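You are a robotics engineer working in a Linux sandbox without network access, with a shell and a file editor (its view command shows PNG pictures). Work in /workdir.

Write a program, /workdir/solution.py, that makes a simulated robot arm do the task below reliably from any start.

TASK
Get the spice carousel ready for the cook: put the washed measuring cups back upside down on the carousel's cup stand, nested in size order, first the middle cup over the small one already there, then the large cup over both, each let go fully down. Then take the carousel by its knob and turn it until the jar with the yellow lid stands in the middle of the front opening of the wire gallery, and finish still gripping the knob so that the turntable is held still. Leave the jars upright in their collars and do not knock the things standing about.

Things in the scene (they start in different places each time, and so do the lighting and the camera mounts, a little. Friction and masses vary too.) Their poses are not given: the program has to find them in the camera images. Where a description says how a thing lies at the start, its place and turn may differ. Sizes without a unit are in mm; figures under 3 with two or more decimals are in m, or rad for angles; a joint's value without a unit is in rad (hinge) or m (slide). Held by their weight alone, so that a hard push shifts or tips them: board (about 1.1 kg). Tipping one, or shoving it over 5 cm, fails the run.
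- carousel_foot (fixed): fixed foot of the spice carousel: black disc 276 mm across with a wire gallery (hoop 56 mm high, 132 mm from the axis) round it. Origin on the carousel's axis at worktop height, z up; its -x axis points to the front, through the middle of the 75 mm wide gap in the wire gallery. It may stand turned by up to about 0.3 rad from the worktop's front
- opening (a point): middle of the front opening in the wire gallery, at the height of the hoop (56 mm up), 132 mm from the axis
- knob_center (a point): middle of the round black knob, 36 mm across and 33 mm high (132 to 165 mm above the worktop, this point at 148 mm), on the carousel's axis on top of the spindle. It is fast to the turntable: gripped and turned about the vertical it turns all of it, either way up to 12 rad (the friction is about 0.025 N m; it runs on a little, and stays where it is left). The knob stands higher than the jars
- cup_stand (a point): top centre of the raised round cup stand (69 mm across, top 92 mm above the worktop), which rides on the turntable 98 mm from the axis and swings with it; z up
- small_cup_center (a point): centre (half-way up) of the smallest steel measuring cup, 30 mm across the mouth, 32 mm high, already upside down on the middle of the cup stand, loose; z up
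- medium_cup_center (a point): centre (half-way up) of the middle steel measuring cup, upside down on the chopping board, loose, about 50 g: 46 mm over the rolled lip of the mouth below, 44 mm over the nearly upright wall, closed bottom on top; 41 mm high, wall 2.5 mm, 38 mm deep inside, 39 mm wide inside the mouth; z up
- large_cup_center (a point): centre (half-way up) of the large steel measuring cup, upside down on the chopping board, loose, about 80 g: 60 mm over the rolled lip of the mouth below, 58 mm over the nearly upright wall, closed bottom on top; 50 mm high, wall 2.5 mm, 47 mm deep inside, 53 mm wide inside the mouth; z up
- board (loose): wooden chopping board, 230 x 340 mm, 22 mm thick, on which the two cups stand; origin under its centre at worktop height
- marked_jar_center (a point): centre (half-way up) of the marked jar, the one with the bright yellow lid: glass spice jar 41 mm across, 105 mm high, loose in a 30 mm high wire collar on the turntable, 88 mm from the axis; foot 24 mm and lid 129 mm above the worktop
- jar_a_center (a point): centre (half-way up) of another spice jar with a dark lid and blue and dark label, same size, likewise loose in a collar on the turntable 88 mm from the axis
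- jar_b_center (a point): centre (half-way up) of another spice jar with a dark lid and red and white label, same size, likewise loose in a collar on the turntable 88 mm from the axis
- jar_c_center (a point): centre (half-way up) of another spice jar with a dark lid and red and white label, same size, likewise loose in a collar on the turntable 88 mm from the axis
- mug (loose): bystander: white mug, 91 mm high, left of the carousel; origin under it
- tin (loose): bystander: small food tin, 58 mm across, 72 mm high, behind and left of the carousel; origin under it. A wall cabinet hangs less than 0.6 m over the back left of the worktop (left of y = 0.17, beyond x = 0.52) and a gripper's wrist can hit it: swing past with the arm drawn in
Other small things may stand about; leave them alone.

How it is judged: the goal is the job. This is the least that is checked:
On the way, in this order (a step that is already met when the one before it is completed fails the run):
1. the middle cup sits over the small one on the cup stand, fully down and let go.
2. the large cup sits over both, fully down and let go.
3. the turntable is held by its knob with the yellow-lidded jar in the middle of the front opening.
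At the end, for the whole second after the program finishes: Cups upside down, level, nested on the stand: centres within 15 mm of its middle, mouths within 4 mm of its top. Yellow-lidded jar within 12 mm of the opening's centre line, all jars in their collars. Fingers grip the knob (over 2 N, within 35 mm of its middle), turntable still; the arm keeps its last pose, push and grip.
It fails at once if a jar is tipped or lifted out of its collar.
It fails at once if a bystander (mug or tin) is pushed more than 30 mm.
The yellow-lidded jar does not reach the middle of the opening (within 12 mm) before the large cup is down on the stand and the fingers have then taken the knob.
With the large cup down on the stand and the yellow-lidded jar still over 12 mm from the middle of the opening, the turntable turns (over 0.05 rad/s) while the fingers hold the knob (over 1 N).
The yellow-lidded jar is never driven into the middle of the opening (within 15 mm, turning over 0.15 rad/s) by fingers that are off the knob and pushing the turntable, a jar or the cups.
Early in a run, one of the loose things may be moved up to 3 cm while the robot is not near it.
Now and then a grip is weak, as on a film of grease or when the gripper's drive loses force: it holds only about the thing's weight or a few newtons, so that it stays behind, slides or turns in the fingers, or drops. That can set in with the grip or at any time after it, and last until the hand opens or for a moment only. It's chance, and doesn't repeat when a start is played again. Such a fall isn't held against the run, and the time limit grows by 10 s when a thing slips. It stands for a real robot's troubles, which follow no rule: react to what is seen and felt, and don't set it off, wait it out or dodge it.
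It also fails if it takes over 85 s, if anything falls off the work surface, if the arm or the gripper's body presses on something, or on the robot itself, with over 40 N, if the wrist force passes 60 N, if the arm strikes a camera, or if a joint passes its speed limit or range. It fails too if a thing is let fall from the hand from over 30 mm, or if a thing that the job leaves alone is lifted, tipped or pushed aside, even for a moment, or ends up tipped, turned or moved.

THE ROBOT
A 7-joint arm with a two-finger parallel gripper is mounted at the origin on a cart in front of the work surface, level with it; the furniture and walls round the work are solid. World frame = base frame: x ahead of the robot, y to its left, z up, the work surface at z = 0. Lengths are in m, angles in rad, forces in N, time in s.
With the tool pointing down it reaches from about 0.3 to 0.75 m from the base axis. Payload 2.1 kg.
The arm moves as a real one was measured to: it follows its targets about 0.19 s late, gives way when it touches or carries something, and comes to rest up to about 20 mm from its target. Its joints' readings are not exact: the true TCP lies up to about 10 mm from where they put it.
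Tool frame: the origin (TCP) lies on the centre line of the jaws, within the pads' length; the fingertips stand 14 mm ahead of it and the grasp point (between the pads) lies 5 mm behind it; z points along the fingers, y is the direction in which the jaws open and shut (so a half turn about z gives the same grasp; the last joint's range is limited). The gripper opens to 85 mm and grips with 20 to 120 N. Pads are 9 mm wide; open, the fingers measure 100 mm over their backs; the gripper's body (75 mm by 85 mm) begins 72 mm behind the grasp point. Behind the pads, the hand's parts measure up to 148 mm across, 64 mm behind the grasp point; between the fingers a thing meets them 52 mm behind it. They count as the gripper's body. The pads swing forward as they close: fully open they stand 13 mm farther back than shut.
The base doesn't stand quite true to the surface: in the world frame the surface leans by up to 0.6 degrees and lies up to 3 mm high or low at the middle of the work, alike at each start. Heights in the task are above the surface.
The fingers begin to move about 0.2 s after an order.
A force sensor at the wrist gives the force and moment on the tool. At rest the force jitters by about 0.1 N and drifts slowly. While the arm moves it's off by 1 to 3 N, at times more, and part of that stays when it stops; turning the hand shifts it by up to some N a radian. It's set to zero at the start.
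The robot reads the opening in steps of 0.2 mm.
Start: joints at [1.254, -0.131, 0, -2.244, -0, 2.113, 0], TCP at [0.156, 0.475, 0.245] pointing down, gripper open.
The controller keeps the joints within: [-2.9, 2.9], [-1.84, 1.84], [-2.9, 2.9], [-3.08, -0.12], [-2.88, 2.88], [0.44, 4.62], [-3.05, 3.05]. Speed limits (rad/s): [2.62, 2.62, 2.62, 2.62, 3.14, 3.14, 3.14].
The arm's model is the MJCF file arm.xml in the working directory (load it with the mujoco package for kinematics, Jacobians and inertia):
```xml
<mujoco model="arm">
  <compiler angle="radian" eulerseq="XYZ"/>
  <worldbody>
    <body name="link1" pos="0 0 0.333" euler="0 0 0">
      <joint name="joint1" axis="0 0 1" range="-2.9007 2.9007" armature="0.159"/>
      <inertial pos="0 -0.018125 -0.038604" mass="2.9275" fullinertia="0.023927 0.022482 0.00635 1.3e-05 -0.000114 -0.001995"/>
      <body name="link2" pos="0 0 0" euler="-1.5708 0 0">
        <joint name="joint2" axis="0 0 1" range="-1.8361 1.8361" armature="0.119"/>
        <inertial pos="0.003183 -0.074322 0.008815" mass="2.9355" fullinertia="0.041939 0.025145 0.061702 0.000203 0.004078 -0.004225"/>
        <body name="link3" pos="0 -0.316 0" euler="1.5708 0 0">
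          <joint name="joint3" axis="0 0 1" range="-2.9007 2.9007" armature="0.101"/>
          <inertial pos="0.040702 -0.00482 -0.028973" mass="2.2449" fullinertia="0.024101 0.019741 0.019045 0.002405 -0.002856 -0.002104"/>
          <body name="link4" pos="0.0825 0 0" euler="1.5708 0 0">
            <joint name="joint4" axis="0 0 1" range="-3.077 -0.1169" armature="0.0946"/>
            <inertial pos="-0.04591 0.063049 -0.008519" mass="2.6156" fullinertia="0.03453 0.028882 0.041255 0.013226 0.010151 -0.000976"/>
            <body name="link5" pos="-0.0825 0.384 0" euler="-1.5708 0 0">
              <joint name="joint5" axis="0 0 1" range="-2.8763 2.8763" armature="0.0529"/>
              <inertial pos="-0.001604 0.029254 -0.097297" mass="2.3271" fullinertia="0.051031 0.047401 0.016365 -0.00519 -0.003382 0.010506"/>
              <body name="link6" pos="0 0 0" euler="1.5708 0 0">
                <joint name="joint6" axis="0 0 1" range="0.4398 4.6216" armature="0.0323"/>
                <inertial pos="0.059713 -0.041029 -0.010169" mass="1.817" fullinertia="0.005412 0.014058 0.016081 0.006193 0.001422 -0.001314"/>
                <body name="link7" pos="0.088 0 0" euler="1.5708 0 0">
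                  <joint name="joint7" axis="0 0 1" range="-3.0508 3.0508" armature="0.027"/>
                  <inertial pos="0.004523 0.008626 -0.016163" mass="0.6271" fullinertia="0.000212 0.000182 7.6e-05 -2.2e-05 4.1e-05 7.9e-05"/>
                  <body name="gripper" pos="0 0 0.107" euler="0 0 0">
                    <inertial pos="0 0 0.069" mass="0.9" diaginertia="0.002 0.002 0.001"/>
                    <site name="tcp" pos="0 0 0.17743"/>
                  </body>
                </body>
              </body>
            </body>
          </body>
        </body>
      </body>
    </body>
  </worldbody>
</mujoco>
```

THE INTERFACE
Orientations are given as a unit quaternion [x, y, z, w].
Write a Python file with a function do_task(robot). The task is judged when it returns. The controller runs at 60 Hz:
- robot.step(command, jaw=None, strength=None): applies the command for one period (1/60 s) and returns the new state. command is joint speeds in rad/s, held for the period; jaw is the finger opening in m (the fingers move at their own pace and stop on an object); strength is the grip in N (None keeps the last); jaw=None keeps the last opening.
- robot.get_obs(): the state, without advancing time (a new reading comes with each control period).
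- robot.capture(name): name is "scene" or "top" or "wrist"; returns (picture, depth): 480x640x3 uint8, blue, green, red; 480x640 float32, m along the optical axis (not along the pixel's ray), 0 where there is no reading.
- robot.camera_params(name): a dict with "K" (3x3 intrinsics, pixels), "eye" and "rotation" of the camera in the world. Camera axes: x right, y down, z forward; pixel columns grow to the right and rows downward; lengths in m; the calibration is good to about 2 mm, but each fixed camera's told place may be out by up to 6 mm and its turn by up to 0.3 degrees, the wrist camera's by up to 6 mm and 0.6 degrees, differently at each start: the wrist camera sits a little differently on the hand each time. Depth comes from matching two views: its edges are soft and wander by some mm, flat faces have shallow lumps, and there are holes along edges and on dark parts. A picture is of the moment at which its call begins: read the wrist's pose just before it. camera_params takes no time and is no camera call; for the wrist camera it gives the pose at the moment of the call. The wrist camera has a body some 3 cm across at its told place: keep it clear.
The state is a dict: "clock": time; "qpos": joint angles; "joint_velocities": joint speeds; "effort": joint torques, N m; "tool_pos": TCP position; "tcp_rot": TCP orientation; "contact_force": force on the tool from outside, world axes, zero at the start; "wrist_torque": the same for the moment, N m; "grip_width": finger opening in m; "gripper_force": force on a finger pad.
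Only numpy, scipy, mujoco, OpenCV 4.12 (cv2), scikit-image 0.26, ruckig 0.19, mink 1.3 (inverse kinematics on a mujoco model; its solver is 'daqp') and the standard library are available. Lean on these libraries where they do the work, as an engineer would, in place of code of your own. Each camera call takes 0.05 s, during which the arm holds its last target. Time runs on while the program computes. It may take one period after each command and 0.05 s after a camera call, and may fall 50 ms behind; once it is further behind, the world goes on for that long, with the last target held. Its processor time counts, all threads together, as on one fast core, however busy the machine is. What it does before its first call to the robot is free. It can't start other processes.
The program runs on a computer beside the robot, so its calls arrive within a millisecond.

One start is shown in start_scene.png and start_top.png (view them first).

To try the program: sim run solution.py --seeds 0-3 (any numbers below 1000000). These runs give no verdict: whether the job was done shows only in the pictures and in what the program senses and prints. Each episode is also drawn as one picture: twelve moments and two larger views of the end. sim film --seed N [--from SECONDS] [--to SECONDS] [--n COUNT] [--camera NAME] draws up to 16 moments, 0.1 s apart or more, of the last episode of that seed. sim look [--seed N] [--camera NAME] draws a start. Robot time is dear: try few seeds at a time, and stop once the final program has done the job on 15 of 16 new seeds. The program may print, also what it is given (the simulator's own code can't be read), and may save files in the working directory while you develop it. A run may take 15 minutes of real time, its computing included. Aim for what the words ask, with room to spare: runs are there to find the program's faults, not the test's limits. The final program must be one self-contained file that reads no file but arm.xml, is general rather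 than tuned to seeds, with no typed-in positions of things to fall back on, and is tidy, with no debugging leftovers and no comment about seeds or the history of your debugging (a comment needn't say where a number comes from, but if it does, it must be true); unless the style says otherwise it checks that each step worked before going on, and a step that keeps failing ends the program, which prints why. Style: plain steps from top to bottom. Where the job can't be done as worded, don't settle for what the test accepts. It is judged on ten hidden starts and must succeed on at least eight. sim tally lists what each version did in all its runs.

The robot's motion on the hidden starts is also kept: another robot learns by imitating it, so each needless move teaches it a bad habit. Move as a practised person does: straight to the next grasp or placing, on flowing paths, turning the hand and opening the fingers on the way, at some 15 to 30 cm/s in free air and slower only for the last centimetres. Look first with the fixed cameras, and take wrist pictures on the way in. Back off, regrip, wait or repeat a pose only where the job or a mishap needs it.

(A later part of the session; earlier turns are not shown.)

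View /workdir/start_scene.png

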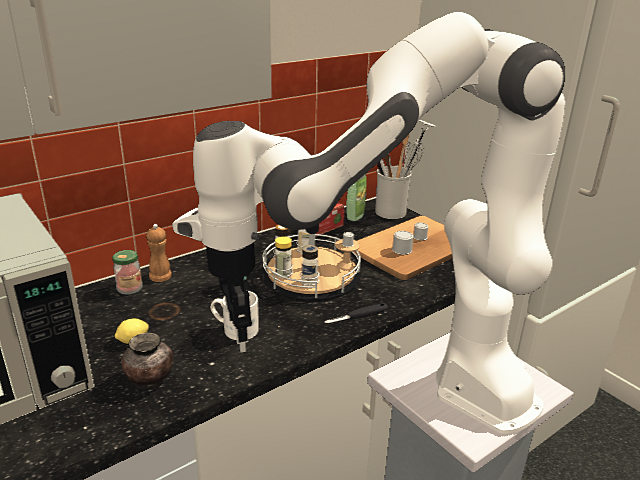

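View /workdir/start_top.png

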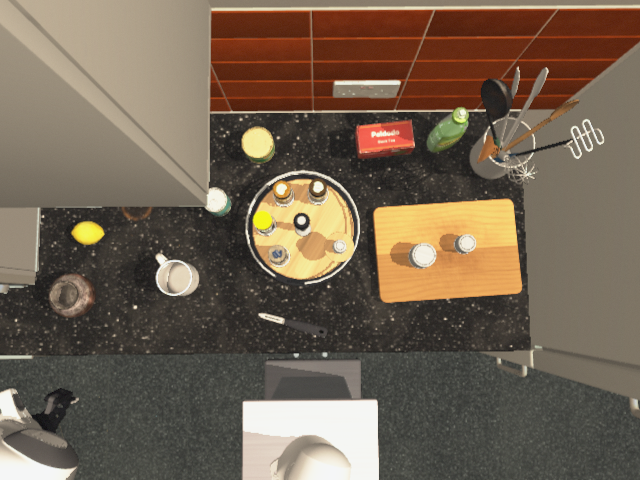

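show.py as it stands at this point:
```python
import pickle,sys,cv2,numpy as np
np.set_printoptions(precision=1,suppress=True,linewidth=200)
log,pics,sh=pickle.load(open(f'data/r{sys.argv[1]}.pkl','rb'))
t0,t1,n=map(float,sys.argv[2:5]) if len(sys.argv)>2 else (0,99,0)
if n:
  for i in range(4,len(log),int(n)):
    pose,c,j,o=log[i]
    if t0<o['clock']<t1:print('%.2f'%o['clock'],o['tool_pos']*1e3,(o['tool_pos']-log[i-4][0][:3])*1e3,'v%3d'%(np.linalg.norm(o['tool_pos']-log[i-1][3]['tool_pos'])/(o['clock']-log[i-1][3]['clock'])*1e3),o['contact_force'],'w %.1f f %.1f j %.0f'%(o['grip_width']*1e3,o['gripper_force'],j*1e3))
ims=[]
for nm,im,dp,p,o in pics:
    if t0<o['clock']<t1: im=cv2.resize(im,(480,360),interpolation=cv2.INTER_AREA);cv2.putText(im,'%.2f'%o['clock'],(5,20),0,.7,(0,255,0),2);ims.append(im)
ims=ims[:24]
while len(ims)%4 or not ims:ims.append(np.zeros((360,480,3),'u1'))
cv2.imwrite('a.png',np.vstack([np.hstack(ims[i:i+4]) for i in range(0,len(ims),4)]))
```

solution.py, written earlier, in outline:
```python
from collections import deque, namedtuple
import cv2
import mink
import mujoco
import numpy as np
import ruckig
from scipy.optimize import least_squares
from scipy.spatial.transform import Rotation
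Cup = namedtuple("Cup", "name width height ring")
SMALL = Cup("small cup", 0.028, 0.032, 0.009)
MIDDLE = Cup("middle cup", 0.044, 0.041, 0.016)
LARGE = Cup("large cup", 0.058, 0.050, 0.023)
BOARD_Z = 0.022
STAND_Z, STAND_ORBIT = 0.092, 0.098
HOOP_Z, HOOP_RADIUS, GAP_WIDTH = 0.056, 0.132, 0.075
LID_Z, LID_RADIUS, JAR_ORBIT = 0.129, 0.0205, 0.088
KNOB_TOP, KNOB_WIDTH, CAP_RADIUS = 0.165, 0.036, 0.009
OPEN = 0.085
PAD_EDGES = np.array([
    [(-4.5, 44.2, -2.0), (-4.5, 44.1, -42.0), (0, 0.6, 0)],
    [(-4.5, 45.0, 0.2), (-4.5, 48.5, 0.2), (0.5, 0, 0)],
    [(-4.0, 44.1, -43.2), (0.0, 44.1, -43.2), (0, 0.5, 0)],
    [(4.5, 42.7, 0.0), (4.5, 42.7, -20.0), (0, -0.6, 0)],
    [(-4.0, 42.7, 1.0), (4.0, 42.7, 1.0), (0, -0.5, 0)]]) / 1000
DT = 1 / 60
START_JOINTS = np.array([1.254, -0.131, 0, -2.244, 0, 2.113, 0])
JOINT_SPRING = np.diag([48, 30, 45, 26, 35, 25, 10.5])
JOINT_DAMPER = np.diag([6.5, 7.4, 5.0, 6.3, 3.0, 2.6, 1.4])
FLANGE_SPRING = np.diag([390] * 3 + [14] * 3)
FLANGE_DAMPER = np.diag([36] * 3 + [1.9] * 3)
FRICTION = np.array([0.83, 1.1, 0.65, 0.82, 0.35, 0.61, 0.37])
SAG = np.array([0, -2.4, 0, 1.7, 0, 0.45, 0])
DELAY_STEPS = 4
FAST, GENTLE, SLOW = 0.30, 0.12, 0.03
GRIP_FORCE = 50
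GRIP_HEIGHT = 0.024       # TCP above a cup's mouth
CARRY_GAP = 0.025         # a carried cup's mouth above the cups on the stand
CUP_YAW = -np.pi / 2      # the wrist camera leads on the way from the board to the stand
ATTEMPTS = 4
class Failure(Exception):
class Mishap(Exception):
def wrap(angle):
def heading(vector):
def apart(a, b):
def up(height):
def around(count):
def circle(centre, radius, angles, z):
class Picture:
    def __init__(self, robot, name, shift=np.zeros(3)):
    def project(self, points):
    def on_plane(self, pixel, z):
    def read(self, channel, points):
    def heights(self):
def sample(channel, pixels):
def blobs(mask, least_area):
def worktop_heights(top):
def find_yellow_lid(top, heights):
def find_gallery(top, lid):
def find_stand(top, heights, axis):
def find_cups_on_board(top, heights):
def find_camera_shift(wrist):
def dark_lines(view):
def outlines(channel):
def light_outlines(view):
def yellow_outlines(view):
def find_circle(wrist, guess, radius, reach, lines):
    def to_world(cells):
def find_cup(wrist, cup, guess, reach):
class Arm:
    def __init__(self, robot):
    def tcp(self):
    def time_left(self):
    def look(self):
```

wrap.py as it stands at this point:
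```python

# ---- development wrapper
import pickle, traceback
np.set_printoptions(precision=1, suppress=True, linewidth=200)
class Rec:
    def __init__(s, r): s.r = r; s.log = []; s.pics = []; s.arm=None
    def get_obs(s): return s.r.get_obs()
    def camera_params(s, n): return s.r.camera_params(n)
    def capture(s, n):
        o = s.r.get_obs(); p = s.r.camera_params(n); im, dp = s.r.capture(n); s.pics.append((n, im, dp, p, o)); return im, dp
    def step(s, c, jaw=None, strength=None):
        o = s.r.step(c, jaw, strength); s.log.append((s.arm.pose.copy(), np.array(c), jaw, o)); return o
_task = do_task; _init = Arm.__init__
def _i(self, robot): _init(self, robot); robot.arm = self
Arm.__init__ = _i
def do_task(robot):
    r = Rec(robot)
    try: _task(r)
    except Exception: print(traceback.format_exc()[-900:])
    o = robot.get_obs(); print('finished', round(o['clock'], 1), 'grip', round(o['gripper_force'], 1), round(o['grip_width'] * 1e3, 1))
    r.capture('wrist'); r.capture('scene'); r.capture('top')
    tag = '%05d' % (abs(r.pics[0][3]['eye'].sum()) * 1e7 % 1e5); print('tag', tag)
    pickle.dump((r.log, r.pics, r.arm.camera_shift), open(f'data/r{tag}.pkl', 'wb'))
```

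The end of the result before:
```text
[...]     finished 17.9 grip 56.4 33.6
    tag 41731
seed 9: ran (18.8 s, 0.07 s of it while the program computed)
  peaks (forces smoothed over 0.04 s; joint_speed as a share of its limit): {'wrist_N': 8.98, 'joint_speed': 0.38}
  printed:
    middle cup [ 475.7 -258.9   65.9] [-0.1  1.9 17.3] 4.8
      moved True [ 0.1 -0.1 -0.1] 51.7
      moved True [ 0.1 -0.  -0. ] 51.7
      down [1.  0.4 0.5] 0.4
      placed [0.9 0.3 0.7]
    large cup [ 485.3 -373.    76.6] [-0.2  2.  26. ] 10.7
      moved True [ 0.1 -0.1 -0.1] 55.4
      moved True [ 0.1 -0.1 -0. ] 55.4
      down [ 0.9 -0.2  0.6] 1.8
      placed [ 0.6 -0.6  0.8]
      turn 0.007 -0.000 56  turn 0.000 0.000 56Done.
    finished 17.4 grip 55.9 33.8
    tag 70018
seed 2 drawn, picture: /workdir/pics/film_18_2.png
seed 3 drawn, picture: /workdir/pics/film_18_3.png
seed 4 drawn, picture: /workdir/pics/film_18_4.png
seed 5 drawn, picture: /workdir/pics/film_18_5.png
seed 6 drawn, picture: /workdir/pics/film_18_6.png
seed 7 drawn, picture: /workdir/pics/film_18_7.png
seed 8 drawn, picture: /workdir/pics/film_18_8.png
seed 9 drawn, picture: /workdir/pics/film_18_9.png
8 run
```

```bash
cd /workdir; cat > ev.py <<'E'
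import pickle,sys
from solution import *
np.set_printoptions(precision=1,suppress=True,linewidth=200)
class Rep:
    def __init__(s,p):s.p=p
    def get_obs(s):return s.p[4]
    def camera_params(s,n):return s.p[3]
    def capture(s,n):return s.p[1],s.p[2]
def pic(p,sh=np.zeros(3)):return Picture(Rep(p),p[0],sh if p[0]=='wrist' else np.zeros(3))
if __name__=='__main__':
  ims=[]
  for tag in sys.argv[1:]:
    log,pics,sh=pickle.load(open(f'data/r{tag}.pkl','rb'))
    top=pic(pics[0]);h=worktop_heights(top);lid=find_yellow_lid(top,h);axis,front=find_gallery(top,lid)
    w=pic(pics[-3],sh);k=find_circle(w,w.tcp+up(.016),CAP_RADIUS,.01,light_outlines)
    if k is None:print(tag,'no knob');ims.append(cv2.resize(w.image,(480,360)));continue
    lv=k[2]-.166
    l=find_circle(w,circle(k,.088,front,LID_Z+lv),LID_RADIUS,.04,yellow_outlines)
    im=w.image.copy();half=np.arcsin(GAP_WIDTH/2/HOOP_RADIUS)
    for a in(-half,half):cv2.circle(im,tuple(w.project(circle(k,HOOP_RADIUS,heading(l-k)+a,HOOP_Z+lv)).round().astype(int)),4,(0,0,255),-1)
    cv2.putText(im,tag,(5,470),0,.8,(0,255,0),2);ims.append(cv2.resize(im,(480,360),interpolation=cv2.INTER_AREA))
    print(tag,'start %.2f'%wrap(front-heading(lid-axis)),'front %.2f'%wrap(front-np.pi),'axis',axis[:2]*1e3,'end err mm %.1f'%(88*wrap(front-heading(l-k))),'knob-tcp',(k-w.tcp)*1e3,'qmax7 %.2f'%max(abs(x[3]['qpos'][6]) for x in log))
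  while len(ims)%4:ims.append(np.zeros((360,480,3),'u1'))
  cv2.imwrite('a.png',np.vstack([np.hstack(ims[i:i+4]) for i in range(0,len(ims),4)]))
E
python ev.py 30291 29642 28400 69384 69811 27912 41731 70018
cat > ev2.py <<'E'
from ev import *
import solution as S
res={}
for tag in '30291 29642 28400 69384 69811 27912 41731 70018'.split():
    log,pics,sh=pickle.load(open(f'data/r{tag}.pkl','rb'))
    top=pic(pics[0]);h=worktop_heights(top);lid=find_yellow_lid(top,h);axis,front=find_gallery(top,lid);st=find_stand(top,h,axis);cups=find_cups_on_board(top,h)
    for i,c,g in((2,MIDDLE,cups[MIDDLE]),(3,MIDDLE,.017),(5,SMALL,st+up(.035)),(6,MIDDLE,st+up(.045)),(7,LARGE,cups[LARGE]),(8,LARGE,.025),(10,MIDDLE,st+up(.045)),(11,LARGE,st+up(.055))):
        w=pic(pics[i],sh);g=w.tcp+up(g) if np.isscalar(g) else g;t=find_cup(w,c,g,.04)
        zd=np.nanmedian(w.read(w.heights(),circle(t,c.ring*np.array([[.2],[.4],[.6]]),around(20),t[2])))
        res.setdefault((i,c.name),[]).append(((t[2]-zd)*1e3,t[2]*1e3,c.ring*1e3*(w.eye[2]-zd)/(w.eye[2]-t[2])))
for k,v in res.items():v=np.array(v);print(k,v.mean(0).round(2).tolist(),v.std(0).round(2).tolist())
E
python ev2.py
```

View /workdir/a.png

```text
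30291 start 2.18 front -0.14 axis [568.   -6.6] end err mm -1.7 knob-tcp [-0.7  0.4 11.9] qmax7 1.80
29642 start -2.83 front 0.05 axis [567.3 -18.4] end err mm -0.5 knob-tcp [-0.2  0.4 15.2] qmax7 2.42
28400 start 0.55 front -0.25 axis [545.3 -11.6] end err mm -1.4 knob-tcp [-0.1  0.  15.6] qmax7 1.37
69384 start 0.64 front -0.14 axis [571.2 -23.8] end err mm -1.2 knob-tcp [-0.8  0.7 15.3] qmax7 1.36
69811 start 1.40 front -0.08 axis [566.8  12.3] end err mm -2.5 knob-tcp [-1.7  0.7 16.4] qmax7 1.59
27912 start 3.04 front -0.16 axis [563.7   9.2] end err mm -0.2 knob-tcp [-1.7  0.2 16.4] qmax7 2.71
41731 start 0.43 front 0.17 axis [565.6  32.9] end err mm -0.5 knob-tcp [-0.2  0.5 14.4] qmax7 1.45
70018 start 0.10 front 0.17 axis [589.4 -11. ] end err mm -0.1 knob-tcp [ 0.3  0.1 15.4] qmax7 1.38
(2, 'middle cup') [-1.14, 67.32, 15.93] [1.02, 0.76, 0.06]
(3, 'middle cup') [-0.2, 68.86, 15.98] [0.56, 0.69, 0.06]
(5, 'small cup') [-1.27, 127.3, 8.94] [0.58, 1.0, 0.03]
(6, 'middle cup') [-0.3, 137.95, 15.97] [0.45, 0.73, 0.05]
(7, 'large cup') [-0.67, 76.89, 22.94] [0.81, 0.7, 0.08]
(8, 'large cup') [-0.11, 78.38, 22.98] [0.4, 0.65, 0.07]
(10, 'middle cup') [-0.91, 136.67, 15.93] [0.68, 0.92, 0.05]
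(11, 'large cup') [-0.16, 147.06, 22.97] [0.45, 0.75, 0.08]
```

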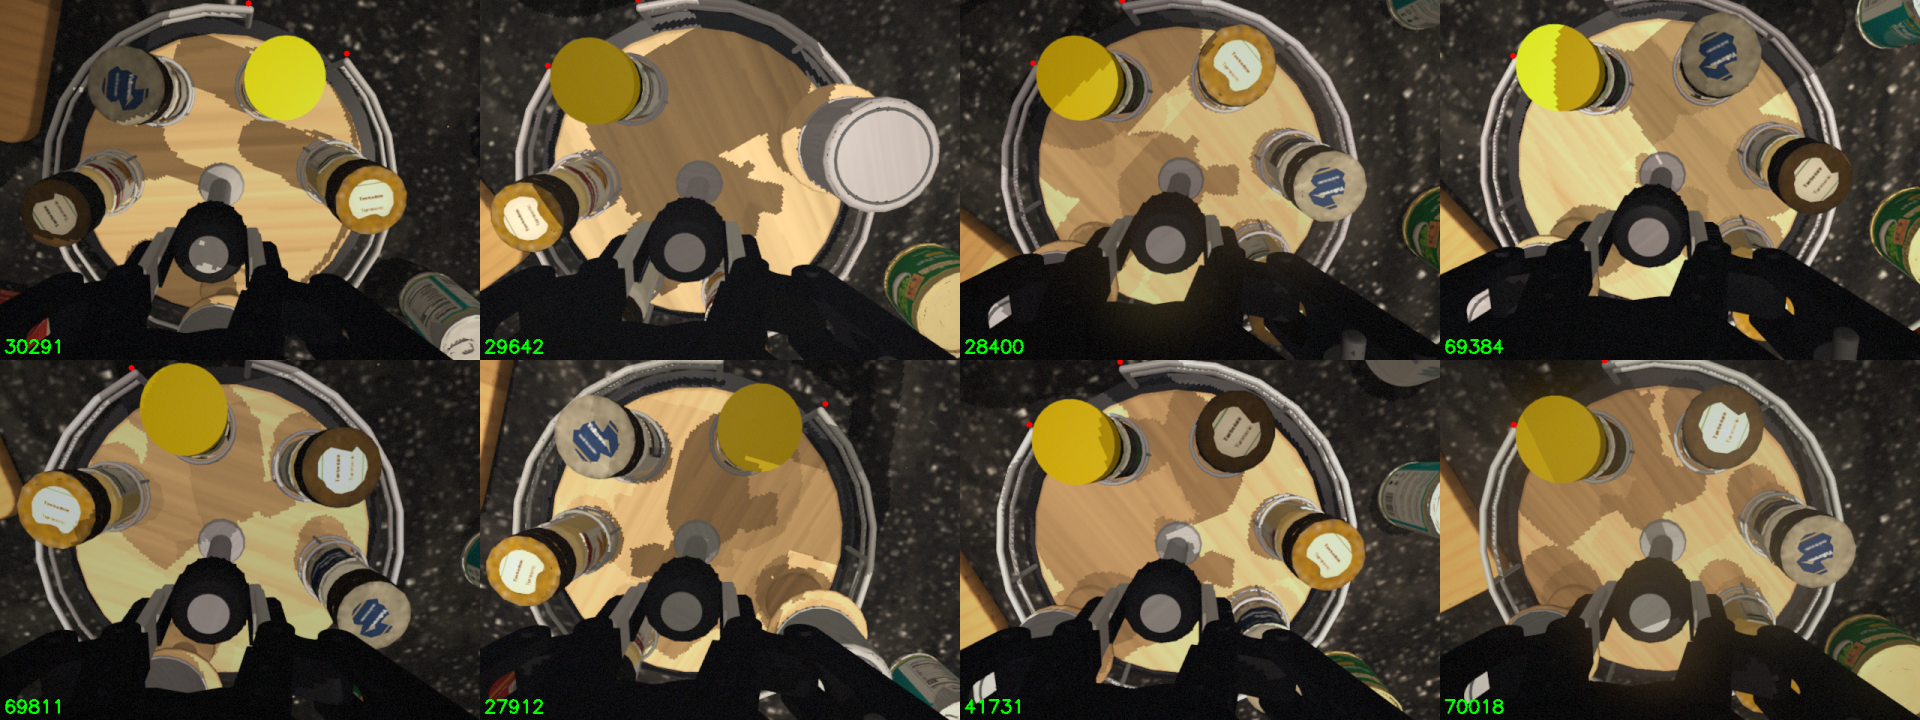

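```bash
cd /workdir; cat > ev3.py <<'E'
from ev import *
ims=[]
for tag in sys.argv[1:]:
    log,pics,sh=pickle.load(open(f'data/r{tag}.pkl','rb'))
    t=pic(pics[0]);h=worktop_heights(t);lid=find_yellow_lid(t,h);axis,front=find_gallery(t,lid);st=find_stand(t,h,axis)
    print(tag,np.degrees([heading(lid-axis),front,heading(st-axis)]))
    im=cv2.resize(t.image,None,fx=4,fy=4,interpolation=cv2.INTER_CUBIC);half=np.arcsin(GAP_WIDTH/2/HOOP_RADIUS)
    for p in [np.r_[axis[:2],.165],lid,*circle(axis,HOOP_RADIUS,front+np.array([-half,0,half]),HOOP_Z),circle(axis,.088,front,LID_Z)]:
        cv2.circle(im,tuple((t.project(p)*4+1.5).round().astype(int)),3,(0,0,255),-1)
    u,v=(t.project(axis)*4).astype(int);ims.append(im[v-300:v+300,u-300:u+300])
cv2.imwrite('b.png',np.hstack(ims))
E
python ev3.py 70018 41731 28400; python show.py 70018 14 18 8
```

View /workdir/b.png

```text
70018 [-176.3  189.6  -79.2]
41731 [165.  189.6 -96. ]
28400 [ 133.9  165.5 -129.6]
14.03 [ 605.9 -114.8  122.5] [ 0.9 -0.2  0.1] v  8 [-5.8  0.7 -0.4] w 85.0 f 0.0 j 85
14.17 [ 604.7 -114.6  129.3] [-0.3  0.  -2.6] v 97 [-7.   0.2 -1.7] w 85.0 f 0.0 j 85
14.35 [ 605.1 -114.6  157.3] [ 0.1 -0.1 -0.3] v168 [-5.1  1.1 -0.3] w 85.0 f 0.0 j 64
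14.48 [ 604.9 -114.6  178.3] [-0.1 -0.1  2. ] v137 [-6.3  1.1  0.6] w 85.0 f 0.0 j 64
14.62 [ 604.3 -113.2  189.7] [-0.3 -0.7  2.4] v 47 [-5.6 -0.1  0.7] w 74.1 f 0.0 j 64
14.75 [ 603.6 -106.1  189.8] [-0.1 -0.1  0.1] v 79 [-5.8 -0.7 -0.2] w 64.0 f 0.0 j 64
14.88 [601.9 -93.4 187.7] [-0.   1.1 -2. ] v111 [-6.3 -0.9  1.1] w 64.0 f 0.0 j 64
15.02 [599.8 -77.3 188.5] [ 0.2  1.7 -1.3] v126 [-3.   1.8  0.6] w 64.0 f 0.0 j 64
15.15 [597.1 -60.8 190. ] [0.  1.6 0.3] v122 [-4.3 -1.1  1.7] w 64.0 f 0.0 j 64
15.28 [594.4 -44.8 190.5] [-0.2  1.   0.8] v122 [-3.9 -1.5 -0.8] w 64.0 f 0.0 j 64
15.47 [591.2 -24.5 189.8] [-1.1  6.   0.1] v 94 [-6.  -2.  -2.1] w 64.0 f 0.0 j 64
15.60 [589.1 -16.1 189.4] [-0.   1.3 -0.2] v 41 [-4.3 -1.   1.2] w 64.0 f 0.0 j 64
15.73 [585.2 -15.9 187.1] [-0.2  0.7  0.4] v 49 [-4.4 -2.   1.1] w 64.0 f 0.0 j 64
15.87 [583.1 -17.2 177.3] [-0.9  0.1  0.6] v 93 [-4.7 -3.3  0.4] w 64.0 f 0.0 j 64
16.00 [583.3 -17.2 164.4] [-0.7  0.1 -0.7] v 89 [-4.6 -1.2 -0.4] w 64.0 f 0.0 j 64
16.13 [583.6 -17.2 157.1] [-0.4  0.1 -1.5] v 20 [-3.9 -1.8 -1.1] w 64.0 f 0.0 j 0
16.27 [583.8 -17.2 157.1] [-0.1  0.1 -0.7] v  2 [-4.2 -2.  -0. ] w 60.5 f 0.0 j 0
16.40 [583.8 -17.2 157.2] [-0.1  0.1 -0.7] v  0 [-4.2 -2.  -0.1] w 40.7 f 0.0 j 0
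16.58 [583.8 -17.2 157.6] [-0.2  0.1 -0.3] v  0 [-3.5 -2.1 -1.6] w 33.8 f 55.9 j 0
16.72 [583.8 -17.2 157.6] [-0.2  0.1 -0.3] v  0 [-3.6 -2.  -1.1] w 33.8 f 55.9 j 0
16.85 [583.8 -17.2 157.6] [-0.2  0.1 -0.3] v  0 [-3.6 -2.9 -0.6] w 33.8 f 55.9 j 0
17.03 [583.8 -17.2 157.6] [-0.2  0.1 -0.3] v  0 [-3.7 -2.8 -0.6] w 33.8 f 55.9 j 0
17.17 [583.8 -17.2 157.6] [-0.2  0.1 -0.3] v  0 [-3.8 -2.8 -0.6] w 33.8 f 55.9 j 0
17.30 [583.8 -17.2 157.6] [-0.2  0.1 -0.3] v  0 [-3.8 -3.1 -0.4] w 33.8 f 55.9 j 0
```

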